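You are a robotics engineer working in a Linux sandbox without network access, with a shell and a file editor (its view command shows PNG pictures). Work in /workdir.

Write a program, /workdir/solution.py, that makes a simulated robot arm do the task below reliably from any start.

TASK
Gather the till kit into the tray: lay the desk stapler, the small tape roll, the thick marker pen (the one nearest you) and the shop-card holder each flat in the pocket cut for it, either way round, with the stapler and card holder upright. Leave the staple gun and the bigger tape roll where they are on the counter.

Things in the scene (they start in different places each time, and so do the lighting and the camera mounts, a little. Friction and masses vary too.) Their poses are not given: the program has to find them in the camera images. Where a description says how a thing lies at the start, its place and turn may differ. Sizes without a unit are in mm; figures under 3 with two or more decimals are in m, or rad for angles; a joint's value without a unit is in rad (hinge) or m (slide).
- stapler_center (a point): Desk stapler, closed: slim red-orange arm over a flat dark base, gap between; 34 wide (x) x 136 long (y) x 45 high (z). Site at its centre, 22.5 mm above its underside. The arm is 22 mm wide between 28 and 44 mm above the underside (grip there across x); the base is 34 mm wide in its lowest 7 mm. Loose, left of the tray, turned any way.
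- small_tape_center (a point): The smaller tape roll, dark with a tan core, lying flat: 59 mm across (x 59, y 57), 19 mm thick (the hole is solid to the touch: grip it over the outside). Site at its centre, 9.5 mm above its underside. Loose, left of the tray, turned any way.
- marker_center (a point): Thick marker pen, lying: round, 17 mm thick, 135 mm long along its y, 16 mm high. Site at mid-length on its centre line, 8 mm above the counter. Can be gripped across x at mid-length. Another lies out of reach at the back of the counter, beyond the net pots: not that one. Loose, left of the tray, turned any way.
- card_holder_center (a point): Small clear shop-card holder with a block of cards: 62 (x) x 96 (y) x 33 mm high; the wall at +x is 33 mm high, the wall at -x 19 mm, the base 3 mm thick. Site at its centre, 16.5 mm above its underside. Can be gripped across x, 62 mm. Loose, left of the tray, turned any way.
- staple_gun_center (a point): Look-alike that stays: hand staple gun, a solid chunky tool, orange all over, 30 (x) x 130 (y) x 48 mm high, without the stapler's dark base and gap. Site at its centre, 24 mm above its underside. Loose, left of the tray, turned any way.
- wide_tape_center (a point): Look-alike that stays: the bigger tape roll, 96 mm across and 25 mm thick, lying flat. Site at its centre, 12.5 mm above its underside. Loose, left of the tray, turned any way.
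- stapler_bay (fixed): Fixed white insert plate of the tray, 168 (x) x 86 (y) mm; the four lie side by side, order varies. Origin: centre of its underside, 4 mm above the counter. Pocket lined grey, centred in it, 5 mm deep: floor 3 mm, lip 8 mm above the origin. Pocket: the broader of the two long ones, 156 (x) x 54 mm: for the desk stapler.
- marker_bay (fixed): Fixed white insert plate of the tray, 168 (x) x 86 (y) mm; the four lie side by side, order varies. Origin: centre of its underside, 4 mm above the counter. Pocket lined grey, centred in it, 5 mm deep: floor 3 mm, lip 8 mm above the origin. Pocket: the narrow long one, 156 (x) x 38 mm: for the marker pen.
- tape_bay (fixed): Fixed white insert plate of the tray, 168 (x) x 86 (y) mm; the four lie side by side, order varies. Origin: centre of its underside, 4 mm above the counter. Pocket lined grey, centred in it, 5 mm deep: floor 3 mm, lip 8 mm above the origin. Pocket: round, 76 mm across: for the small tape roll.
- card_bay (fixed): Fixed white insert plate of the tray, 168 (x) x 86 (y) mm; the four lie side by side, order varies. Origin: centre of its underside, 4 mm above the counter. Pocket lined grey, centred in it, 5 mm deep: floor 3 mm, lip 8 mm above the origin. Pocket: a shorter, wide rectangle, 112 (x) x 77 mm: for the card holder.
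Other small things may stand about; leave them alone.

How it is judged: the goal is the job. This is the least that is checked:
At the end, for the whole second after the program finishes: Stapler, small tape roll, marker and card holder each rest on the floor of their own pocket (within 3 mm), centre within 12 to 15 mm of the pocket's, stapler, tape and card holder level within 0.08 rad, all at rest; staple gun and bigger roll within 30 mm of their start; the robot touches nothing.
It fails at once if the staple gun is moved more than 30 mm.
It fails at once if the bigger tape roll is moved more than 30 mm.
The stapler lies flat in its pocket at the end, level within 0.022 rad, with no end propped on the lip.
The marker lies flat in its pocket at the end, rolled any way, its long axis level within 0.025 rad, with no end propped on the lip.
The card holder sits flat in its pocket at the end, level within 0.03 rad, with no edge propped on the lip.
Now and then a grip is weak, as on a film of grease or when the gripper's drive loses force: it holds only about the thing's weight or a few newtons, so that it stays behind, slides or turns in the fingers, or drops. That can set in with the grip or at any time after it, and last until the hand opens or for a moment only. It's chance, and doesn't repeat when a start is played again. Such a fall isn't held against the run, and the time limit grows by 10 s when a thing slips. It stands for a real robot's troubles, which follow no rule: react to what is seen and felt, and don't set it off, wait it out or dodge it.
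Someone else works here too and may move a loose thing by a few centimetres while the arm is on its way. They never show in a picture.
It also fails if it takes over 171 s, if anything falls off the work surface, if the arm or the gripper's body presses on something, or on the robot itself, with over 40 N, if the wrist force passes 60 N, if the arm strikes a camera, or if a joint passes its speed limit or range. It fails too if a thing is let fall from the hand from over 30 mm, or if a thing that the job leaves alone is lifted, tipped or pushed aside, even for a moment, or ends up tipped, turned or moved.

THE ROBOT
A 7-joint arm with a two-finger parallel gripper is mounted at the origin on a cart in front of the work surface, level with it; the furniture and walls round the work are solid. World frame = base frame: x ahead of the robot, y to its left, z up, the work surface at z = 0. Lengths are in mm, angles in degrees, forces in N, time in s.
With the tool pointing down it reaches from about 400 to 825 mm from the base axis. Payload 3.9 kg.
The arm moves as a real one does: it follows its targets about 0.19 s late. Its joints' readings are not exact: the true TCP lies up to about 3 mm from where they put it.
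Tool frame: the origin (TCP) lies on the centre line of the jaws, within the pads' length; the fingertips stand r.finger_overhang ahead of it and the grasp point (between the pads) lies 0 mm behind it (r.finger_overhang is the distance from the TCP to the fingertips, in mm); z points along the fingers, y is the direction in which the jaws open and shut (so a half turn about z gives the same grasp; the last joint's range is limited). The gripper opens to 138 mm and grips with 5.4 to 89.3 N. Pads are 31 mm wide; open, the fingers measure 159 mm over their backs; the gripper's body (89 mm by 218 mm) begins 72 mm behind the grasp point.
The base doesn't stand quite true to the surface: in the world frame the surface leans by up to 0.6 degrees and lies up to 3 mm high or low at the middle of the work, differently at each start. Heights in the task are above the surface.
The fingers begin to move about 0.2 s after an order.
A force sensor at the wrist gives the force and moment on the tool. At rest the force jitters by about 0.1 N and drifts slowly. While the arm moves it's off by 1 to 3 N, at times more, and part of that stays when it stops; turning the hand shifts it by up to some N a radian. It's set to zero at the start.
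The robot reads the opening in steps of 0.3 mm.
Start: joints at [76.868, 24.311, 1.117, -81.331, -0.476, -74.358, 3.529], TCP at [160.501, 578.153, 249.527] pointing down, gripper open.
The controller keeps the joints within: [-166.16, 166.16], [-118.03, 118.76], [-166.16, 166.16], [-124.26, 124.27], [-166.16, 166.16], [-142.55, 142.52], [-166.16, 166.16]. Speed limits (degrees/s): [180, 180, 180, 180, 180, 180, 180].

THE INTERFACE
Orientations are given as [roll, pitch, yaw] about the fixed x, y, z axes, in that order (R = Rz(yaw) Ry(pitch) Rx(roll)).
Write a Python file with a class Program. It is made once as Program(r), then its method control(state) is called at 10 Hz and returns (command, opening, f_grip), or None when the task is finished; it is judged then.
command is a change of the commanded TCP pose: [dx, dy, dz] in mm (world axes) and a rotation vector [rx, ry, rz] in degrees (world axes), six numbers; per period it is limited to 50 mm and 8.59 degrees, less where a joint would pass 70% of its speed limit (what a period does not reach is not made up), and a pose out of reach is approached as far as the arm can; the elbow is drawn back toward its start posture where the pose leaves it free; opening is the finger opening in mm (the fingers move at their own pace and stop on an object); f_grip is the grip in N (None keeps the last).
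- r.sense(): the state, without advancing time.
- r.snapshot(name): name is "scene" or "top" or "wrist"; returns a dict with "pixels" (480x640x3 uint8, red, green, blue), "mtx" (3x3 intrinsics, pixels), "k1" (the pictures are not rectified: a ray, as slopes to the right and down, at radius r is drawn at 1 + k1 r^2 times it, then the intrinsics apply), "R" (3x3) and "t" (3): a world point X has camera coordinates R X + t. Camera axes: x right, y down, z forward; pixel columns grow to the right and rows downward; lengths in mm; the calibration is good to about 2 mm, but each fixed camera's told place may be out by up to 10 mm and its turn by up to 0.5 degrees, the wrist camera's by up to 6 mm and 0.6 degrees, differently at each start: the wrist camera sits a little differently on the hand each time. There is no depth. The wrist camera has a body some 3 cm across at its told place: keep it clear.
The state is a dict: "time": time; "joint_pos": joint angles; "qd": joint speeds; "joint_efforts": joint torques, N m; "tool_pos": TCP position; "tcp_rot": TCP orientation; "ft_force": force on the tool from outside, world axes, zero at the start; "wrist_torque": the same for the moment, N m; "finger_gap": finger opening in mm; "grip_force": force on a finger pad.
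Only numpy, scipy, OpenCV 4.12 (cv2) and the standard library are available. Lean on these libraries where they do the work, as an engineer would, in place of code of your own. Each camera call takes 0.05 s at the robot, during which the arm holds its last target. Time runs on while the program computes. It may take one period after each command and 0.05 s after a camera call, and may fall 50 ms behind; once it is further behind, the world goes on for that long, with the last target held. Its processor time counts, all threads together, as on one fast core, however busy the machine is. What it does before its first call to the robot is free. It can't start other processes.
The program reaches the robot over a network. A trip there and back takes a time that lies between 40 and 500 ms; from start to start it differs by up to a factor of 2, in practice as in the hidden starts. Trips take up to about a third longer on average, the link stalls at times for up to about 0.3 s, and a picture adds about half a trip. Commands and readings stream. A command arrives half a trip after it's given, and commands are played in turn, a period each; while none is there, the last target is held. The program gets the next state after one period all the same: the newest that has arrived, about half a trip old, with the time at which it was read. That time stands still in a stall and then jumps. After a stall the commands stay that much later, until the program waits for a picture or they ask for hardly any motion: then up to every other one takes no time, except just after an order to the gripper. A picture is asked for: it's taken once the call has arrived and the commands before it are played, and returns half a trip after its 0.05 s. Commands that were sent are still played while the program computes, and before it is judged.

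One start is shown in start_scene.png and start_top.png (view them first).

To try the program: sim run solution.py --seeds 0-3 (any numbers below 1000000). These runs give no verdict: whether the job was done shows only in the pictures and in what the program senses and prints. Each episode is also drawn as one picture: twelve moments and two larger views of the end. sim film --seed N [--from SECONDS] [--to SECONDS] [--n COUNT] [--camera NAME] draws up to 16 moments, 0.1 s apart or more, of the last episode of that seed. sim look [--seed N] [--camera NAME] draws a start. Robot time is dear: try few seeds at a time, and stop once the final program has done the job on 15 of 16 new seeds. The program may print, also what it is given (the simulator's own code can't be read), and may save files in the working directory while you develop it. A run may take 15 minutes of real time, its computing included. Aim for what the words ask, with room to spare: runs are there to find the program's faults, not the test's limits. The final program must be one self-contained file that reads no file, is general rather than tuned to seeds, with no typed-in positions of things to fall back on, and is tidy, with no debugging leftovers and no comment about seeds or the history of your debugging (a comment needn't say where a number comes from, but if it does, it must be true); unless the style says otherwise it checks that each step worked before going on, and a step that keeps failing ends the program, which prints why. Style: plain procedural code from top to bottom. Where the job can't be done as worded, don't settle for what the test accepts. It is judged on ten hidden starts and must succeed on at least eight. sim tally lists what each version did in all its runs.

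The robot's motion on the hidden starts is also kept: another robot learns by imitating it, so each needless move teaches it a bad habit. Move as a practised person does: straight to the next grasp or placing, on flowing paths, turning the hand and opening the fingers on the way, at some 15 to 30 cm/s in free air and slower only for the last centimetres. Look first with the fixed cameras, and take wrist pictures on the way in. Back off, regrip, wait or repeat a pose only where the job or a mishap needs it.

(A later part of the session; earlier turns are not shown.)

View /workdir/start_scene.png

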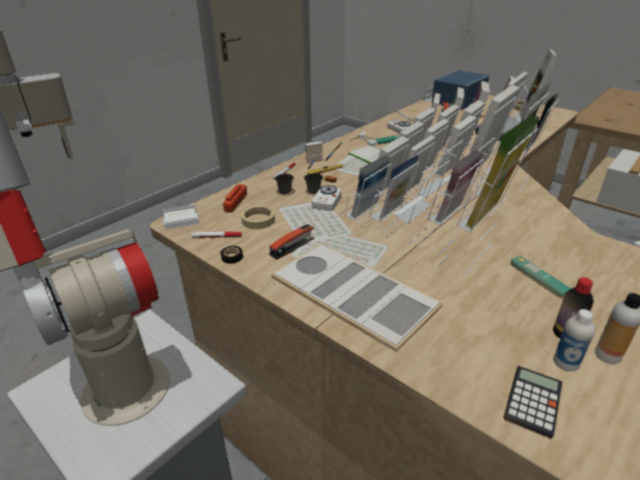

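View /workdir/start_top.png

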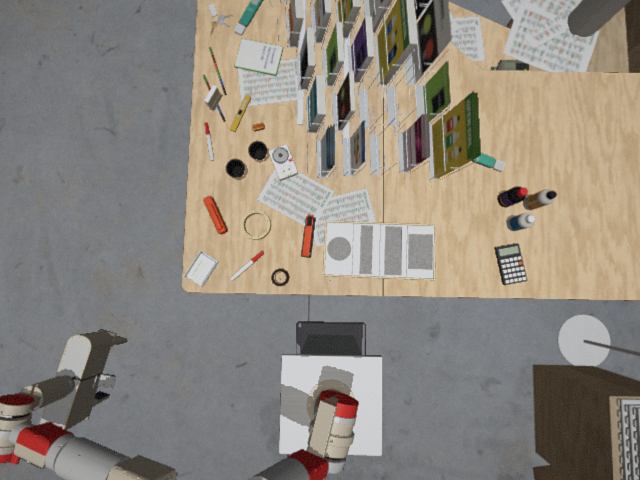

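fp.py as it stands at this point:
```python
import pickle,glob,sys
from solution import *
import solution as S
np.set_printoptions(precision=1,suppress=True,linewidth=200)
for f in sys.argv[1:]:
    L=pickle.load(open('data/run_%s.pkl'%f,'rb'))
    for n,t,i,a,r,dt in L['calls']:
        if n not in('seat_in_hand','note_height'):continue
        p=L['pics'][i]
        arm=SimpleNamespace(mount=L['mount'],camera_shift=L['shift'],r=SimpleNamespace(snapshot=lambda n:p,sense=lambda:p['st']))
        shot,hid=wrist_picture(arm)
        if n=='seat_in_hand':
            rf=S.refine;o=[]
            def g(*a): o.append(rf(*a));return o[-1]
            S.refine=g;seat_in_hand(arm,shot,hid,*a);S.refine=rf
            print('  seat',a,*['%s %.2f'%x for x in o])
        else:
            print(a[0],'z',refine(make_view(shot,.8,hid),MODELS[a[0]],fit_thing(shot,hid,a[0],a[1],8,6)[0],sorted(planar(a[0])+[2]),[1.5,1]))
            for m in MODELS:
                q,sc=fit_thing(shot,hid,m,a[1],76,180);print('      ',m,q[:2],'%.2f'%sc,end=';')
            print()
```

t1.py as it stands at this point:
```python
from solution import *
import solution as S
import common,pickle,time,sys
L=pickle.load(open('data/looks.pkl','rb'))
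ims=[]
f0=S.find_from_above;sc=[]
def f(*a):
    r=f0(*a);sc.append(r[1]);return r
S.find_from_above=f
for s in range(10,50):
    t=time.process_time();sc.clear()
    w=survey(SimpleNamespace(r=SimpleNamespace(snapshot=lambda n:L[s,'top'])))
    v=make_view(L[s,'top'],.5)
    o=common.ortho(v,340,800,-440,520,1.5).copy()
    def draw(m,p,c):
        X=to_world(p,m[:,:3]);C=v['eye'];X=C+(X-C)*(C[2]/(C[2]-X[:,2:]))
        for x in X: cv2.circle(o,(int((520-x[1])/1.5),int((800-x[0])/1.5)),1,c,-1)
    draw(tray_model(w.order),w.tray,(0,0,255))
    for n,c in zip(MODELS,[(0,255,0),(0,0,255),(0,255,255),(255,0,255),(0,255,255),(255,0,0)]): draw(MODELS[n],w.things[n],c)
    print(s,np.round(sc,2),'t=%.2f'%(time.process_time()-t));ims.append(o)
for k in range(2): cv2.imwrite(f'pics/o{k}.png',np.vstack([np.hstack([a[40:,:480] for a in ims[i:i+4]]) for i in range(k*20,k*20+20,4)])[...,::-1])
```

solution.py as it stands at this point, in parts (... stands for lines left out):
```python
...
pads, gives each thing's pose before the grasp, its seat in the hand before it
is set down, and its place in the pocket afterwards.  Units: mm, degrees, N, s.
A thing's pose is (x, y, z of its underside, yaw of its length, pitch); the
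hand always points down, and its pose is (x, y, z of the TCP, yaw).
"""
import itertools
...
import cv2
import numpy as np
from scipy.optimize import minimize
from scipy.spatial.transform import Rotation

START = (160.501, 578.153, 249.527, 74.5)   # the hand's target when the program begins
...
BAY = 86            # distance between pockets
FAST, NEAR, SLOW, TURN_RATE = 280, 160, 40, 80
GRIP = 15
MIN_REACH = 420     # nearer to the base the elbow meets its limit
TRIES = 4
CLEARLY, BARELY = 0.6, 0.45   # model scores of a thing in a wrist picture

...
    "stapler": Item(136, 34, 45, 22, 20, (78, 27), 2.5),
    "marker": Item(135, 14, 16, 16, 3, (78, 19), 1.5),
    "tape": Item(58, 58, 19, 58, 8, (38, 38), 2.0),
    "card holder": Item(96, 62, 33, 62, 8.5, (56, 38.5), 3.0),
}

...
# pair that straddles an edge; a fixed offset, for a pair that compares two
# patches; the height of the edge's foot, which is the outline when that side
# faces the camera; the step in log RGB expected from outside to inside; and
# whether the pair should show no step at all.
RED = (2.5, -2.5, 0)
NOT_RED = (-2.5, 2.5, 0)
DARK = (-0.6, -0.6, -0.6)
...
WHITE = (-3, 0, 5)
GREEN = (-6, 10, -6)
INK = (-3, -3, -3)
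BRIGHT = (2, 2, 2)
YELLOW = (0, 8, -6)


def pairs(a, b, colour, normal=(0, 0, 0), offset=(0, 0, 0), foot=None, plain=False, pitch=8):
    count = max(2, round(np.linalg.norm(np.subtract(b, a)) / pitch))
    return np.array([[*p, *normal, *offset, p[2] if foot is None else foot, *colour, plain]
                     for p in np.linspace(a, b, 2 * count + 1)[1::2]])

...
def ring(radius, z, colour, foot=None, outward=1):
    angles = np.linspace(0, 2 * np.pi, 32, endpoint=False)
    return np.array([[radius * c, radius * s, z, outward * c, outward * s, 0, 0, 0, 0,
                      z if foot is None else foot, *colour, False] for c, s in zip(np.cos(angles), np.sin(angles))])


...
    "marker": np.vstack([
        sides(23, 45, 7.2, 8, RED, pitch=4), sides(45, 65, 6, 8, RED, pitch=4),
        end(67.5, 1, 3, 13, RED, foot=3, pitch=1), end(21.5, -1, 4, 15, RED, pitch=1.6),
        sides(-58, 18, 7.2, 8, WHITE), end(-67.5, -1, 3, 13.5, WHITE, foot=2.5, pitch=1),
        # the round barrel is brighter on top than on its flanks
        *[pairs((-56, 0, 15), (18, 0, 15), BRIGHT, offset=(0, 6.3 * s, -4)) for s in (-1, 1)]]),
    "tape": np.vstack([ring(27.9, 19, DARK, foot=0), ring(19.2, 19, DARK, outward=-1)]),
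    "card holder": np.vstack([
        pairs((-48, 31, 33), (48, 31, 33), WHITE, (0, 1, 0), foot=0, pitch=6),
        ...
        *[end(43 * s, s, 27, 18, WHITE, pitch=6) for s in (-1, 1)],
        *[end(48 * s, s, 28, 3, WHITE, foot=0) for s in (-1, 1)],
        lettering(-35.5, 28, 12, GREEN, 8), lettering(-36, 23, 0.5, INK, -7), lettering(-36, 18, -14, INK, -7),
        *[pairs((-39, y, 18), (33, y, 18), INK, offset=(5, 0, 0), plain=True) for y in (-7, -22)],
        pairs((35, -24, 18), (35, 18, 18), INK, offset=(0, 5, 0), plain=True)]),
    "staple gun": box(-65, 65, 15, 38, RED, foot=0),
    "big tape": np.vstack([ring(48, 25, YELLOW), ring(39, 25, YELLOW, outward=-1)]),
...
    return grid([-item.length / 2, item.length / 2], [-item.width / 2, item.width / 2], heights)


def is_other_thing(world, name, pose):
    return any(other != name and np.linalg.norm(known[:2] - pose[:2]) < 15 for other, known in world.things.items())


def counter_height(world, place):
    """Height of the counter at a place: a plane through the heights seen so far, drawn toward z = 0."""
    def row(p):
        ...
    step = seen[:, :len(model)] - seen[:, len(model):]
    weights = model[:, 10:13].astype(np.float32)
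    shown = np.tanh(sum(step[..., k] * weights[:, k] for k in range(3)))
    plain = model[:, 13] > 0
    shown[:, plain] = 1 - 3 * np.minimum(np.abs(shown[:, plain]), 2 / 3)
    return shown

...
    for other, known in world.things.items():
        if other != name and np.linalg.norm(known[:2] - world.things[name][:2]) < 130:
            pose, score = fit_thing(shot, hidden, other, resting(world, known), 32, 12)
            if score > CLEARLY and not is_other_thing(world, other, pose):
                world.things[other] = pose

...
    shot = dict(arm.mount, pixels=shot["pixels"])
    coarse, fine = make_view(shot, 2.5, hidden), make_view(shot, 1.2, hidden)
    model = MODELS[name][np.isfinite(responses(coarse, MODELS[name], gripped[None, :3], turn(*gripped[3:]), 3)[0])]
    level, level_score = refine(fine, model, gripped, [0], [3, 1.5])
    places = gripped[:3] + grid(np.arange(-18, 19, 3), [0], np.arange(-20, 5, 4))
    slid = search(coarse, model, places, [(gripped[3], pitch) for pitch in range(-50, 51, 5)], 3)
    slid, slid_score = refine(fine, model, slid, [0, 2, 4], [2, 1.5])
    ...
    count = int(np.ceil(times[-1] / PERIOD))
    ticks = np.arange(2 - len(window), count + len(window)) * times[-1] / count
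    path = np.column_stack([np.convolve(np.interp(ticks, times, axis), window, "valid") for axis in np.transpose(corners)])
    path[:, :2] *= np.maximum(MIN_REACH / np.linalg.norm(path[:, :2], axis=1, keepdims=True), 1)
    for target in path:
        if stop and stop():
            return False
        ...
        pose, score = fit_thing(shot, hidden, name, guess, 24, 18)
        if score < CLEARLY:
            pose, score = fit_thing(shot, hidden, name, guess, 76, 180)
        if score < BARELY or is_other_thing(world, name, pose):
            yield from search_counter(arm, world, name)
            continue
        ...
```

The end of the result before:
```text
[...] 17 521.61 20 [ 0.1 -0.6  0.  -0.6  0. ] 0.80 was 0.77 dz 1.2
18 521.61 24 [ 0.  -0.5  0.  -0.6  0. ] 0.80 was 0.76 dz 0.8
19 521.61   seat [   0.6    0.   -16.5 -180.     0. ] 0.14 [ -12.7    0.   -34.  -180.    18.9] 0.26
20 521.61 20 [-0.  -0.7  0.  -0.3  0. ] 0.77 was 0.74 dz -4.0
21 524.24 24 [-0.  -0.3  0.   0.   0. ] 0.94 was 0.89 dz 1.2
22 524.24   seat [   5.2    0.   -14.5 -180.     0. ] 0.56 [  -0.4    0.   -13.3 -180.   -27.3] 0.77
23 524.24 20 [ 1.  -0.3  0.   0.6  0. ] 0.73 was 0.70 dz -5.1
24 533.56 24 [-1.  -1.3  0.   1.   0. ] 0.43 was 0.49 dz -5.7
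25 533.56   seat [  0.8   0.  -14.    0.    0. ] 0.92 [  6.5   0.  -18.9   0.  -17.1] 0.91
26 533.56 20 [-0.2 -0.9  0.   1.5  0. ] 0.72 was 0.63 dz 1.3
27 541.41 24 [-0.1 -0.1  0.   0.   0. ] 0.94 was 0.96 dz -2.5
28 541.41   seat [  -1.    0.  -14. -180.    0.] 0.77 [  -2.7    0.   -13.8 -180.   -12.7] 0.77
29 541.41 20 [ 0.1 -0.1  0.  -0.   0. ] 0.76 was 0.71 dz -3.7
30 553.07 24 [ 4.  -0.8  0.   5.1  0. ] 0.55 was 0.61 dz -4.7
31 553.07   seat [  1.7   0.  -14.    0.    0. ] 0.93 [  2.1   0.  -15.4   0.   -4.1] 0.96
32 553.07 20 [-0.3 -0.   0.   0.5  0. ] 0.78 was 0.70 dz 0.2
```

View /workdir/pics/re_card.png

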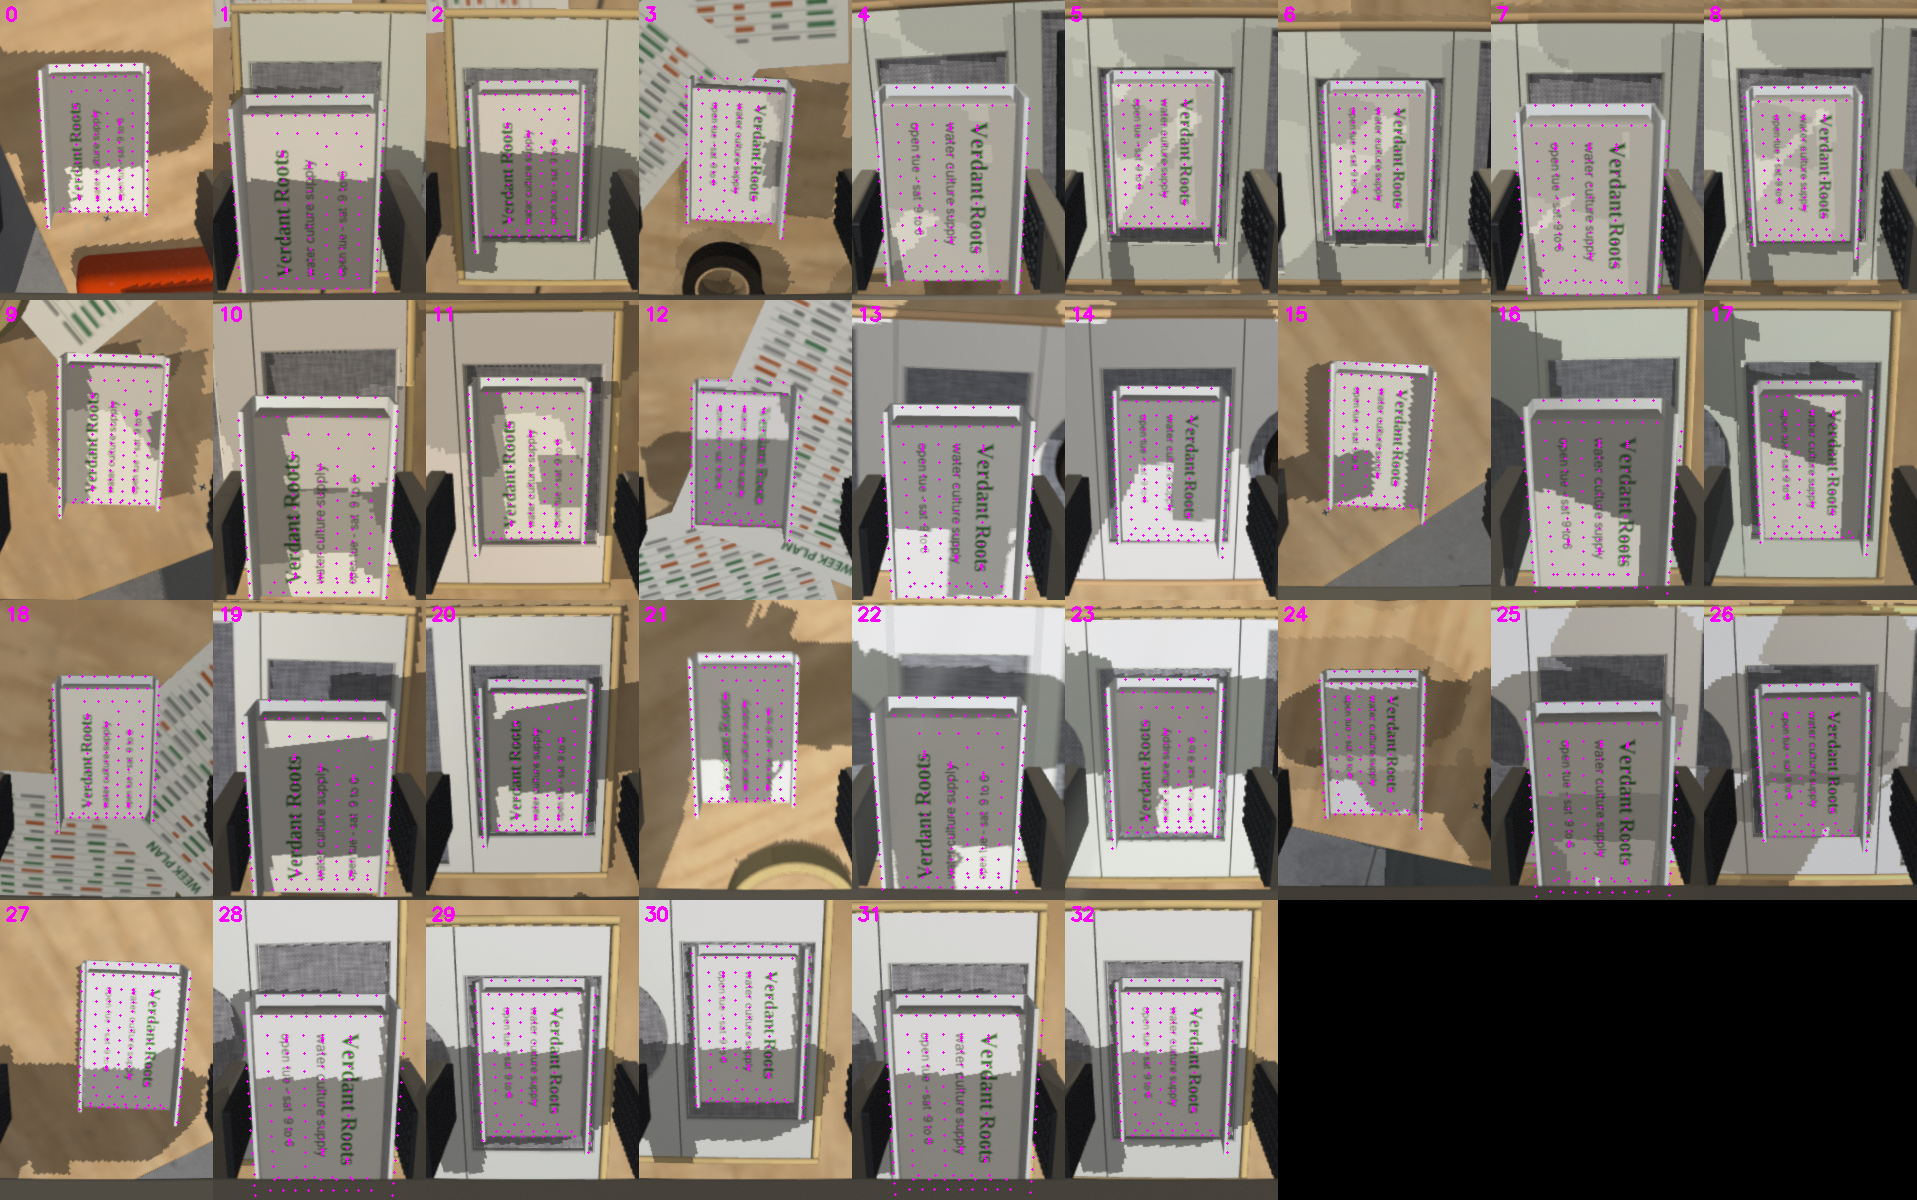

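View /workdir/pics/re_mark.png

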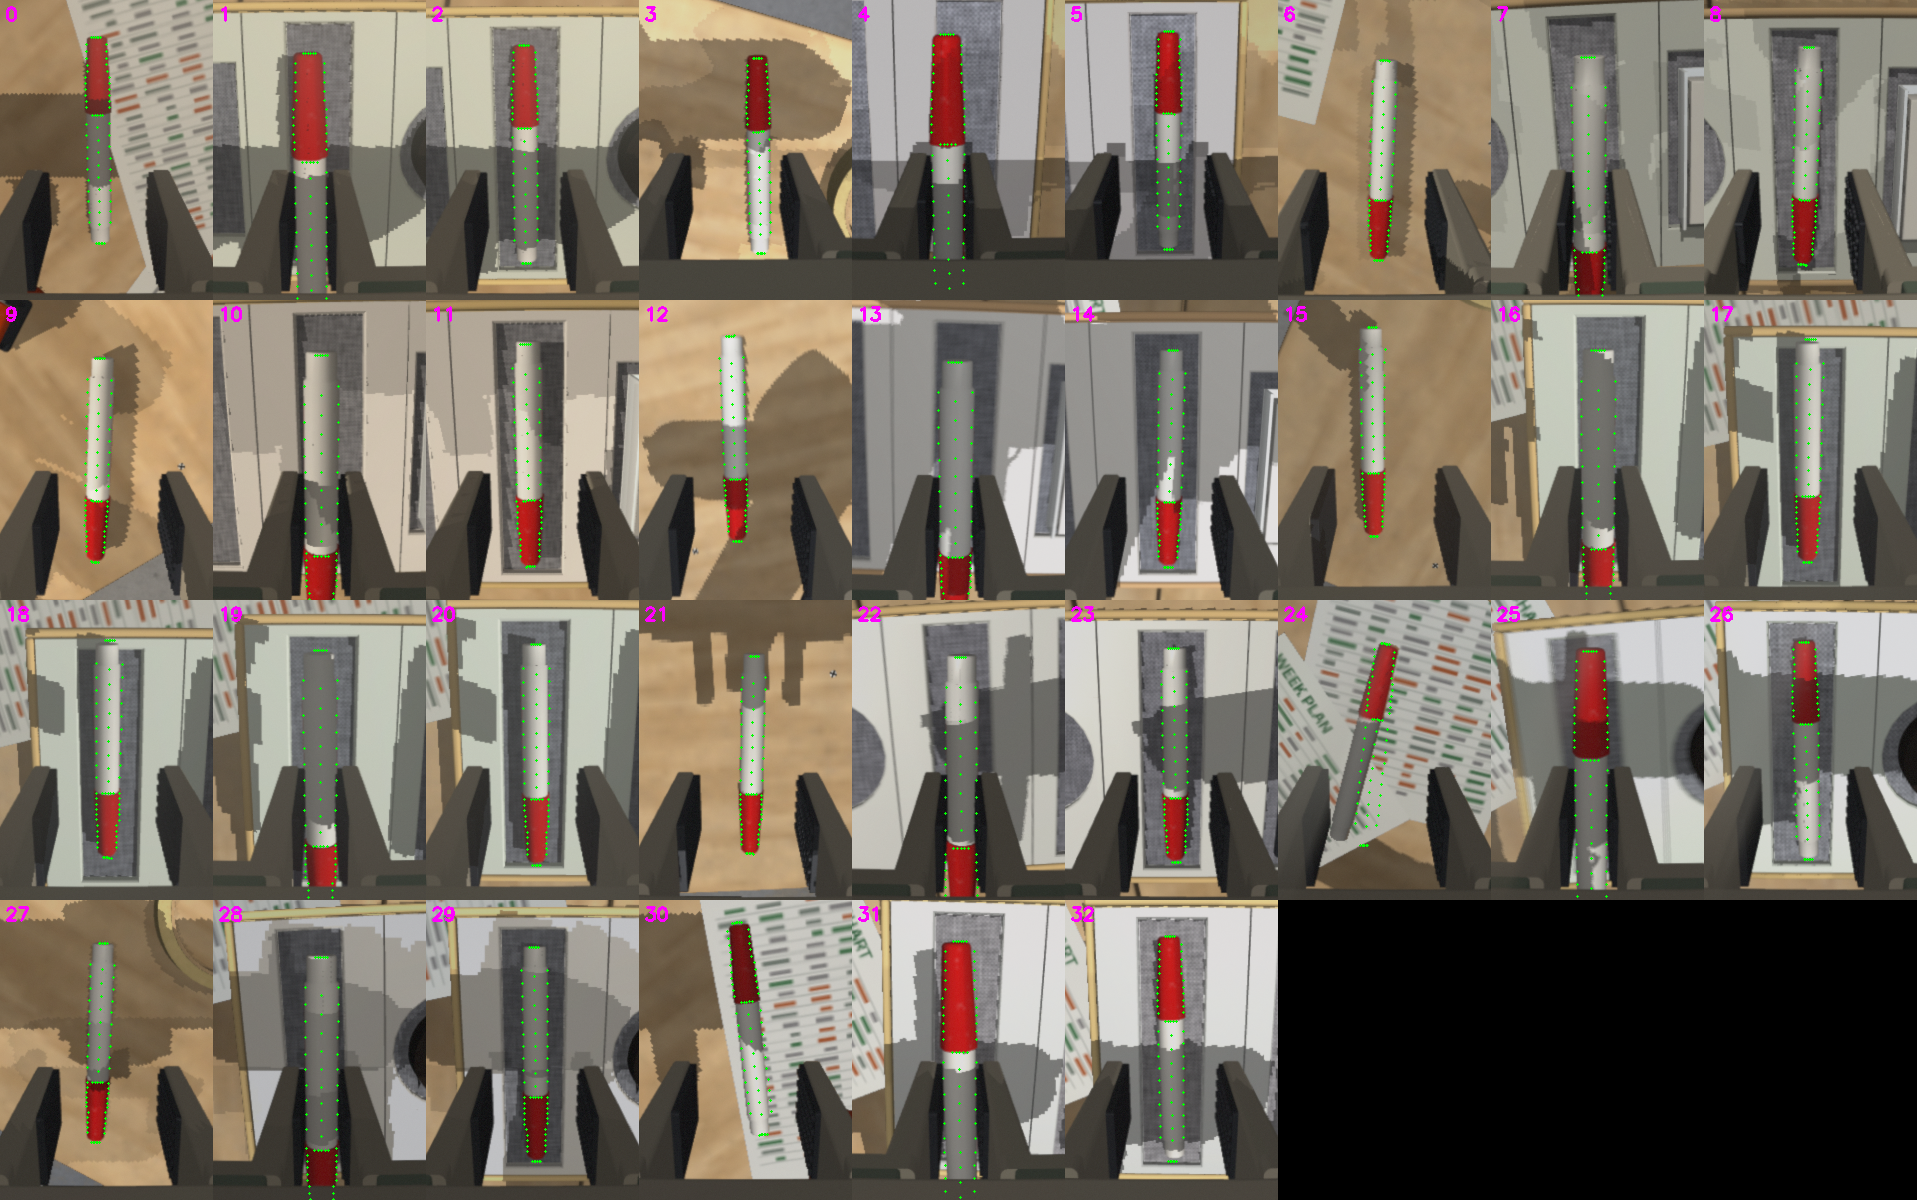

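```bash
cd /workdir; cat > ed.py <<'E'
s=open('/workdir/solution.py').read()
def rep(a,b,n=1):
    global s
    assert s.count(a)==n,(a,s.count(a))
    s=s.replace(a,b)
def between(a,b,new):
    global s
    i=s.index(a);j=s.index(b,i);s=s[:i]+new+s[j:]
def save(): open('/workdir/solution.py','w').write(s)
E
python3 - <<'E'
from ed import *
rep('''# whether the pair should show no step at all.
''','''# the kind of pair: it shows that step, a step of either sign, or none at all.
SIGNED, EITHER, PLAIN = range(3)
''')
rep('plain=False, pitch=8','kind=SIGNED, pitch=8');rep('*colour, plain]','*colour, kind]');rep('*colour, False]','*colour, SIGNED]');rep('plain=True','kind=PLAIN',2)
rep('''    plain = model[:, 13] > 0
''','''    either, plain = model[:, 13] == EITHER, model[:, 13] == PLAIN
    shown[:, either] = np.abs(shown[:, either])
''')
between('        sides(-58, 18, 7.2, 8, WHITE), end','    "tape": np.vstack','''        sides(-58, 18, 7.2, 8, WHITE, pitch=11), end(-67.5, -1, 3, 13.5, WHITE, foot=2.5, pitch=1.5),
        sides(-56, 18, 7.2, 8, INK, kind=EITHER, pitch=7), end(-67.5, -1, 3, 13.5, INK, foot=2.5, kind=EITHER, pitch=2),
        pairs((-62, 0, 15), (12, 0, 15), INK, offset=(4, 0, 0), kind=PLAIN, pitch=6)]),
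''')
rep('BRIGHT = (2, 2, 2)\n','')
rep('(56, 38.5), 3.0)','(56, 38.5), 6.0)')
rep('''    level, level_score = refine(fine, model, gripped, [0], [3, 1.5])
''','''    level = search(coarse, model, gripped[:3] + grid(np.arange(-8, 9, 2), [0], [0]), [gripped[3:]], 2)
    level, level_score = refine(fine, model, level, [0], [1.5])
''')
rep('''    path[:, :2] *= np.maximum(MIN_REACH / np.linalg.norm(path[:, :2], axis=1, keepdims=True), 1)
''','')
rep('MIN_REACH = 420     # nearer to the base the elbow meets its limit\n','MIN_REACH = 428     # with the wrist nearer to the base than this, the elbow nears its limit\nWRIST = 370         # from the TCP up to the wrist\n')
between('def send(','def move(','''def attitude(hand):
    """The hand's turn from pointing straight down at yaw 0: near the base it leans to keep the wrist in reach."""
    radius = np.linalg.norm(hand[:2])
    lean = max(MIN_REACH - radius, 0) / WRIST
    return Rotation.from_rotvec(np.array([-hand[1], hand[0], 0]) * lean / radius) * Rotation.from_euler("z", hand[3], degrees=True)


def send(arm, target):
    """The command that takes the hand's target to a new one."""
    turning = (attitude(target) * attitude(arm.target).inv()).as_rotvec(degrees=True)
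    step = target[:3] - arm.target[:3]
    arm.target = target
    return [*step, *turning]


''')
rep("hand always points down, and its pose","hand points down, and its pose")
between('def is_other_thing','def counter_height','''def overlaps_other(world, name, pose):
    """Whether a thing at this pose would lie where another one is known to be."""
    own = to_world(pose, MODELS[name][:, :3])[:, :2]
    return any(cdist(own, to_world(known, MODELS[other][:, :3])[:, :2]).min() < 2
               for other, known in world.things.items() if other != name)


''')
rep('if score < BARELY or is_other_thing(world, name, pose):','if score < BARELY or (score < CLEARLY and overlaps_other(world, name, pose)):')
rep('not is_other_thing(','not overlaps_other(')
rep('from scipy.spatial.transform','from scipy.spatial.distance import cdist\nfrom scipy.spatial.transform')
save()
E
python3 refit.py "card holder" | grep seat; python3 refit.py marker; python3 fp.py 501.65 524.24 553.07 533.56| grep -v seat; OMP_NUM_THREADS=1 python3 t1.py
```

View /workdir/pics/o0.png

View /workdir/pics/o1.png

```text
1 501.65   seat [  0.1   0.  -19.5   0.    0. ] 0.79 [  0.4   0.  -18.9   0.    0.4] 0.79
4 510.19   seat [   4.2    0.   -19.5 -180.     0. ] 0.66 [   5.3    0.   -16.8 -180.     0.2] 0.68
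7 510.19   seat [  -4.4    0.   -19.5 -180.     0. ] 0.71 [  -3.6    0.   -18.9 -180.     1.6] 0.72
10 518.29   seat [ -0.3   0.  -19.5   0.    0. ] 0.67 [  1.6   0.  -21.2   0.   -7. ] 0.68
13 519.65   seat [  -2.4    0.   -19.5 -180.     0. ] 0.81 [  -1.     0.   -17.2 -180.     1.6] 0.81
16 521.61   seat [  -4.7    0.   -19.5 -180.     0. ] 0.76 [  -2.3    0.   -19.1 -180.     5.4] 0.71
19 524.24   seat [ -0.    0.  -19.5   0.    0. ] 0.74 [  1.    0.  -17.1   0.   -3.8] 0.77
22 533.56   seat [ -1.6   0.  -19.5   0.    0. ] 0.74 [  0.4   0.  -15.5   0.   -4.5] 0.76
25 541.41   seat [  -4.7    0.   -19.5 -180.     0. ] 0.78 [  -3.1    0.   -16.6 -180.     1.5] 0.74
28 553.07   seat [  -4.6    0.   -19.5 -180.     0. ] 0.81 [  -2.3    0.   -14.3 -180.     2.6] 0.86
31 553.07   seat [  -4.6    0.   -19.5 -180.     0. ] 0.86 [  -3.7    0.   -17.6 -180.     0.7] 0.87
0 501.65 24 [1.3 1.  0.  0.3 0. ] 0.85 was 0.73 dz -1.1
1 501.65   seat [  1.    0.  -14.5   0.    0. ] 0.96 [ 0.8  0.  -8.6  0.   6.1] 0.96
2 501.65 20 [0.7 0.2 0.  0.1 0. ] 0.81 was 0.60 dz -1.1
3 505.73 24 [-0.  -0.1  0.   0.1  0. ] 0.93 was 0.96 dz 0.6
4 505.73   seat [  1.6   0.  -14.    0.    0. ] 0.87 [  2.4   0.  -26.1   0.  -12.8] 0.91
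5 505.73 20 [ 0.4  1.9  0.  -1.9  0. ] 0.75 was 0.59 dz -5.6
6 510.19 24 [ 0.1  0.1  0.  -0.1  0. ] 0.97 was 0.96 dz -2.3
7 510.19   seat [   0.8    0.   -14.  -180.     0. ] 0.63 [  -3.1    0.   -19.4 -180.    -8.7] 0.70
8 510.19 20 [-0.4 -0.3  0.  -0.3  0. ] 0.86 was 0.74 dz -2.0
9 518.29 24 [0.4 0.7 0.  0.7 0. ] 0.92 was 0.96 dz -2.5
10 518.29   seat [   0.    0.  -14. -180.    0.] 0.70 [   9.6    0.   -29.  -180.   -52.1] 0.69
11 518.29 20 [0.2 0.1 0.  0.1 0. ] 0.90 was 0.83 dz -0.5
12 519.65 24 [ 0.  -0.2  0.  -0.1  0. ] 0.93 was 0.96 dz -3.6
13 519.65   seat [  -0.    0.  -14. -180.    0.] 0.75 [  -3.4    0.   -16.8 -180.   -12. ] 0.81
14 519.65 20 [ 0.2 -0.1  0.  -0.3  0. ] 0.83 was 0.67 dz -5.1
15 521.61 24 [-0.1 -0.2  0.  -0.6  0. ] 0.92 was 0.94 dz -4.2
16 521.61   seat [   0.2    0.   -14.  -180.     0. ] 0.45 [  19.1    0.   -37.3 -180.     0.5] 0.42
17 521.61 20 [ 0.1 -0.1  0.  -0.3  0. ] 0.87 was 0.77 dz 1.2
18 521.61 24 [ 0.  -0.1  0.  -0.3  0. ] 0.86 was 0.76 dz 1.6
19 521.61   seat [   8.8    0.   -16.5 -180.     0. ] 0.44 [  51.6    0.    23.9 -180.    64. ] 0.63
20 521.61 20 [-0.   0.1  0.  -0.4  0. ] 0.86 was 0.74 dz -4.2
21 524.24 24 [0.7 0.2 0.  0.4 0. ] 0.87 was 0.89 dz 2.0
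22 524.24   seat [   1.7    0.   -14.5 -180.     0. ] 0.70 [  -0.7    0.   -16.7 -180.   -28.9] 0.82
23 524.24 20 [ 1.  -0.3  0.  -0.3  0. ] 0.82 was 0.70 dz -4.2
24 533.56 24 [ 7.   2.4  0.  -8.5  0. ] 0.69 was 0.49 dz 0.0
25 533.56   seat [  1.4   0.  -14.    0.    0. ] 0.91 [  6.2   0.  -26.4   0.  -19.1] 0.98
26 533.56 20 [ 0.4 -1.1  0.   1.8  0. ] 0.79 was 0.63 dz -3.5
27 541.41 24 [-0.1 -0.2  0.   0.   0. ] 0.92 was 0.96 dz -3.4
28 541.41   seat [  -0.2    0.   -14.  -180.     0. ] 0.76 [  -3.3    0.   -17.8 -180.   -10.5] 0.84
29 541.41 20 [-0.1  0.1  0.   0.1  0. ] 0.82 was 0.71 dz -3.4
30 553.07 24 [ 1.5 -1.2  0.   2.9  0. ] 0.70 was 0.61 dz 0.6
31 553.07   seat [  2.   0. -14.   0.   0.] 0.92 [  2.2   0.  -19.9   0.   -7.1] 0.94
32 553.07 20 [-0.  -0.2  0.   0.6  0. ] 0.81 was 0.70 dz -6.2
stapler z (array([587.3,  17.8,  -0.6,  81.5,   0. ]), np.float64(0.8384769027297562))
       stapler [587.3  17.8] 0.88;       marker [568.4   5.8] 0.46;       tape [596.8  19.2] 0.16;       card holder [655.6  61.5] 0.33;       staple gun [592.4  21.4] 0.54;       big tape [545.4 -14.4] 0.18;
tape z (array([412.1, 376.9,   2. ,   0. ,   0. ]), np.float64(0.8629469275474548))
       stapler [390.6 412.3] 0.18;       marker [340.2 402.2] 0.48;       tape [411.8 376.8] 0.89;       card holder [376. 397.] 0.29;       staple gun [379.2 344. ] 0.16;       big tape [401.5 371.5] 0.15;
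marker z (array([592.5, 163.8,  -0.7,  46.6,   0. ]), np.float64(0.8227272033691406))
       stapler [582. 176.] 0.18;       marker [592.7 164. ] 0.85;       tape [597.7 165.7] 0.11;       card holder [667.8 194.2] 0.35;       staple gun [589.2 168.8] 0.20;       big tape [588.1 122.6] 0.11;
card holder z (array([404.4, 228.5,   5.4,  71.3,   0. ]), np.float64(0.8123649434840425))
       stapler [387.1 150.7] 0.18;       marker [372.4 218.6] 0.43;       tape [399.1 263.2] 0.14;       card holder [403.7 227.2] 0.81;       staple gun [371.1 278.4] 0.17;       big tape [397.  212.2] 0.13;
card holder z (array([576.7, 102.2,   1.1, 108.7,   0. ]), np.float64(0.7331921733017509))
       stapler [501.7  43.7] 0.28;       marker [561.6  77.4] 0.53;       tape [640.9 162.3] 0.12;       card holder [577.  102.1] 0.71;       staple gun [499.9  32. ] 0.24;       big tape [574.6 117.1] 0.11;
stapler z (array([451.4,  14.8,  -1.6,  29.4,   0. ]), np.float64(0.9383247994087838))
       stapler [451.6  14.8] 0.96;       marker [520.1  -2.2] 0.48;       tape [508.8   8.1] 0.13;       card holder [504.7 -35.1] 0.26;       staple gun [452.1  19.8] 0.52;       big tape [471.7 -13.7] 0.26;
marker z (array([445.6, 384.3,   1.5,  85.5,   0. ]), np.float64(0.8563433560458097))
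       stapler [455.1 420.9] 0.19;       marker [445.7 385.5] 0.87;       tape [394.2 328.8] 0.12;       card holder [485.3 377.7] 0.33;       staple gun [427.  374.6] 0.15;       big tape [395.6 421. ] 0.13;
tape z (array([561.5, 364.4,   1.6,   0. ,   0. ]), np.float64(0.9257739782333374))
       stapler [637.1 336.4] 0.27;       marker [611.3 367.6] 0.33;       tape [562.3 364.3] 0.95;       card holder [582.4 311.8] 0.29;       staple gun [638.7 337. ] 0.45;       big tape [562.4 350.2] 0.16;
card holder z (array([443.2, 322.5,   5.8, 147.9,   0. ]), np.float64(0.8175990868967475))
       stapler [416.2 282.6] 0.11;       marker [473.6 330.8] 0.46;       tape [473.1 370.9] 0.09;       card holder [441.5 323. ] 0.80;       staple gun [413.4 277.9] 0.16;       big tape [405.6 349.7] 0.14;
tape z (array([478.2, 194. ,   1.3,   0. ,   0. ]), np.float64(0.9334410429000854))
       stapler [505.6 115.6] 0.33;       marker [451.5 226.1] 0.27;       tape [478.3 194. ] 0.95;       card holder [540.1 267.5] 0.28;       staple gun [550.  119.7] 0.11;       big tape [519.2 122.3] 0.18;
stapler z (array([491.2,  27.7,   2.6,  79.7,   0. ]), np.float64(0.9426534498060072))
       stapler [491.2  27.6] 0.96;       marker [512.3  25.6] 0.41;       tape [524.9  23.4] 0.22;       card holder [555.7  43.8] 0.30;       staple gun [495.9  29.5] 0.55;       big tape [559.3  43.1] 0.30;
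stapler z (array([489.9,  27.3,   1.7,  79.3,   0. ]), np.float64(0.9399548092403928))
       stapler [490.   27.3] 0.96;       marker [512.2  25.5] 0.41;       tape [532.8  97.6] 0.15;       card holder [547.7  39.2] 0.33;       staple gun [494.4  29.2] 0.54;       big tape [560.   45.8] 0.25;
marker z (array([619.7, 167.2,   2.2,  57.2,   0. ]), np.float64(0.6806930195201527))
       stapler [589.1 228.8] 0.15;       marker [619.3 167.1] 0.70;       tape [661.5 194.1] 0.15;       card holder [616.6 227. ] 0.32;       staple gun [608.9 177.3] 0.18;       big tape [597.6 229.1] 0.12;
stapler z (array([400.8, 392.1,  -1.3, 108.4,   0. ]), np.float64(0.8236785579372097))
       stapler [400.7 392.5] 0.88;       marker [400.5 381.1] 0.38;       tape [369.4 425.9] 0.12;       card holder [363.3 397.1] 0.41;       staple gun [402.9 397.8] 0.44;       big tape [446.1 367.7] 0.29;
stapler z (array([397.6, 389.6,  -0.8, 107.4,   0. ]), np.float64(0.8518926775133288))
       stapler [397.6 389.8] 0.90;       marker [392.1 378.2] 0.43;       tape [376.  347.8] 0.18;       card holder [364.3 395.5] 0.29;       staple gun [400.3 393.4] 0.50;       big tape [441.8 365.9] 0.22;
card holder z (array([604.7, 373.5,   4. ,  61.4,   0. ]), np.float64(0.7797805028604278))
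       stapler [624.6 436.8] 0.09;       marker [575.  368.2] 0.39;       tape [634.1 398.1] 0.13;       card holder [603.9 372.7] 0.77;       staple gun [647.6 350. ] 0.16;       big tape [598.4 440.5] 0.11;
tape z (array([435.4, 131.5,   0.2,   0. ,   0. ]), np.float64(0.7694389820098877))
       stapler [474.4 178.5] 0.13;       marker [514.9  55.7] 0.39;       tape [435.4 131.5] 0.84;       card holder [461.7  74.7] 0.32;       staple gun [500.6 213.8] 0.15;       big tape [435.9 117.1] 0.14;
marker z (array([606.1,  41.1,   0.3, -76.2,   0. ]), np.float64(0.6753504553506541))
       stapler [559.8 -32.3] 0.16;       marker [606.4  41. ] 0.69;       tape [633.4   9.7] 0.16;       card holder [654.6  39.4] 0.36;       staple gun [561.3 -19.7] 0.21;       big tape [570.6 -33.4] 0.16;
10 [0.64 0.72 0.78 0.38 0.85 0.5 ] t=2.32
11 [0.73 0.71 0.88 0.48 0.9  0.63] t=2.05
12 [0.68 0.81 0.9  0.43 0.74 0.54] t=2.04
13 [0.71 0.57 0.78 0.37 0.87 0.6 ] t=2.29
14 [0.72 0.75 0.9  0.42 0.9  0.63] t=1.45
15 [0.62 0.69 0.75 0.44 0.8  0.42] t=1.83
16 [0.77 0.52 0.9  0.73 0.89 0.52] t=1.99
17 [0.67 0.64 0.78 0.63 0.88 0.63] t=2.06
18 [0.71 0.71 0.88 0.36 0.88 0.6 ] t=1.82
19 [0.62 0.54 0.8  0.35 0.59 0.64] t=2.28
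20 [0.75 0.77 0.87 0.5  0.92 0.61] t=1.91
21 [0.67 0.63 0.71 0.46 0.63 0.55] t=2.09
22 [0.71 0.8  0.91 0.43 0.89 0.51] t=1.90
23 [0.74 0.6  0.86 0.6  0.92 0.58] t=2.08
24 [0.8  0.79 0.85 0.48 0.88 0.28] t=1.73
25 [0.57 0.66 0.66 0.52 0.88 0.56] t=2.44
26 [0.72 0.5  0.8  0.46 0.86 0.36] t=1.81
27 [0.74 0.7  0.9  0.47 0.87 0.61] t=2.53
28 [0.66 0.81 0.9  0.47 0.9  0.36] t=2.23
29 [0.67 0.56 0.91 0.32 0.88 0.62] t=2.46
30 [0.58 0.56 0.74 0.58 0.89 0.64] t=1.75
31 [0.7  0.73 0.88 0.49 0.91 0.62] t=1.89
32 [0.75 0.53 0.92 0.39 0.74 0.45] t=2.08
33 [0.76 0.84 0.89 0.67 0.88 0.47] t=1.79
34 [0.61 0.57 0.73 0.44 0.82 0.56] t=1.96
35 [0.64 0.43 0.68 0.45 0.85 0.38] t=1.94
36 [0.62 0.7  0.78 0.4  0.84 0.52] t=1.92
37 [0.71 0.71 0.9  0.44 0.84 0.54] t=1.77
38 [0.7  0.67 0.78 0.5  0.89 0.5 ] t=1.76
39 [0.7  0.82 0.9  0.7  0.88 0.53] t=1.93
40 [0.67 0.74 0.77 0.43 0.88 0.62] t=2.06
41 [0.62 0.59 0.85 0.48 0.88 0.6 ] t=1.93
42 [0.68 0.73 0.72 0.49 0.85 0.3 ] t=1.99
43 [0.77 0.58 0.91 0.46 0.88 0.37] t=2.03
44 [0.74 0.81 0.93 0.48 0.91 0.6 ] t=2.08
45 [0.74 0.73 0.87 0.51 0.92 0.47] t=2.26
46 [0.79 0.68 0.87 0.52 0.89 0.33] t=1.95
47 [0.72 0.5  0.92 0.42 0.76 0.6 ] t=1.88
48 [0.71 0.79 0.86 0.51 0.91 0.64] t=1.72
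49 [0.69 0.66 0.81 0.45 0.89 0.49] t=1.50
```

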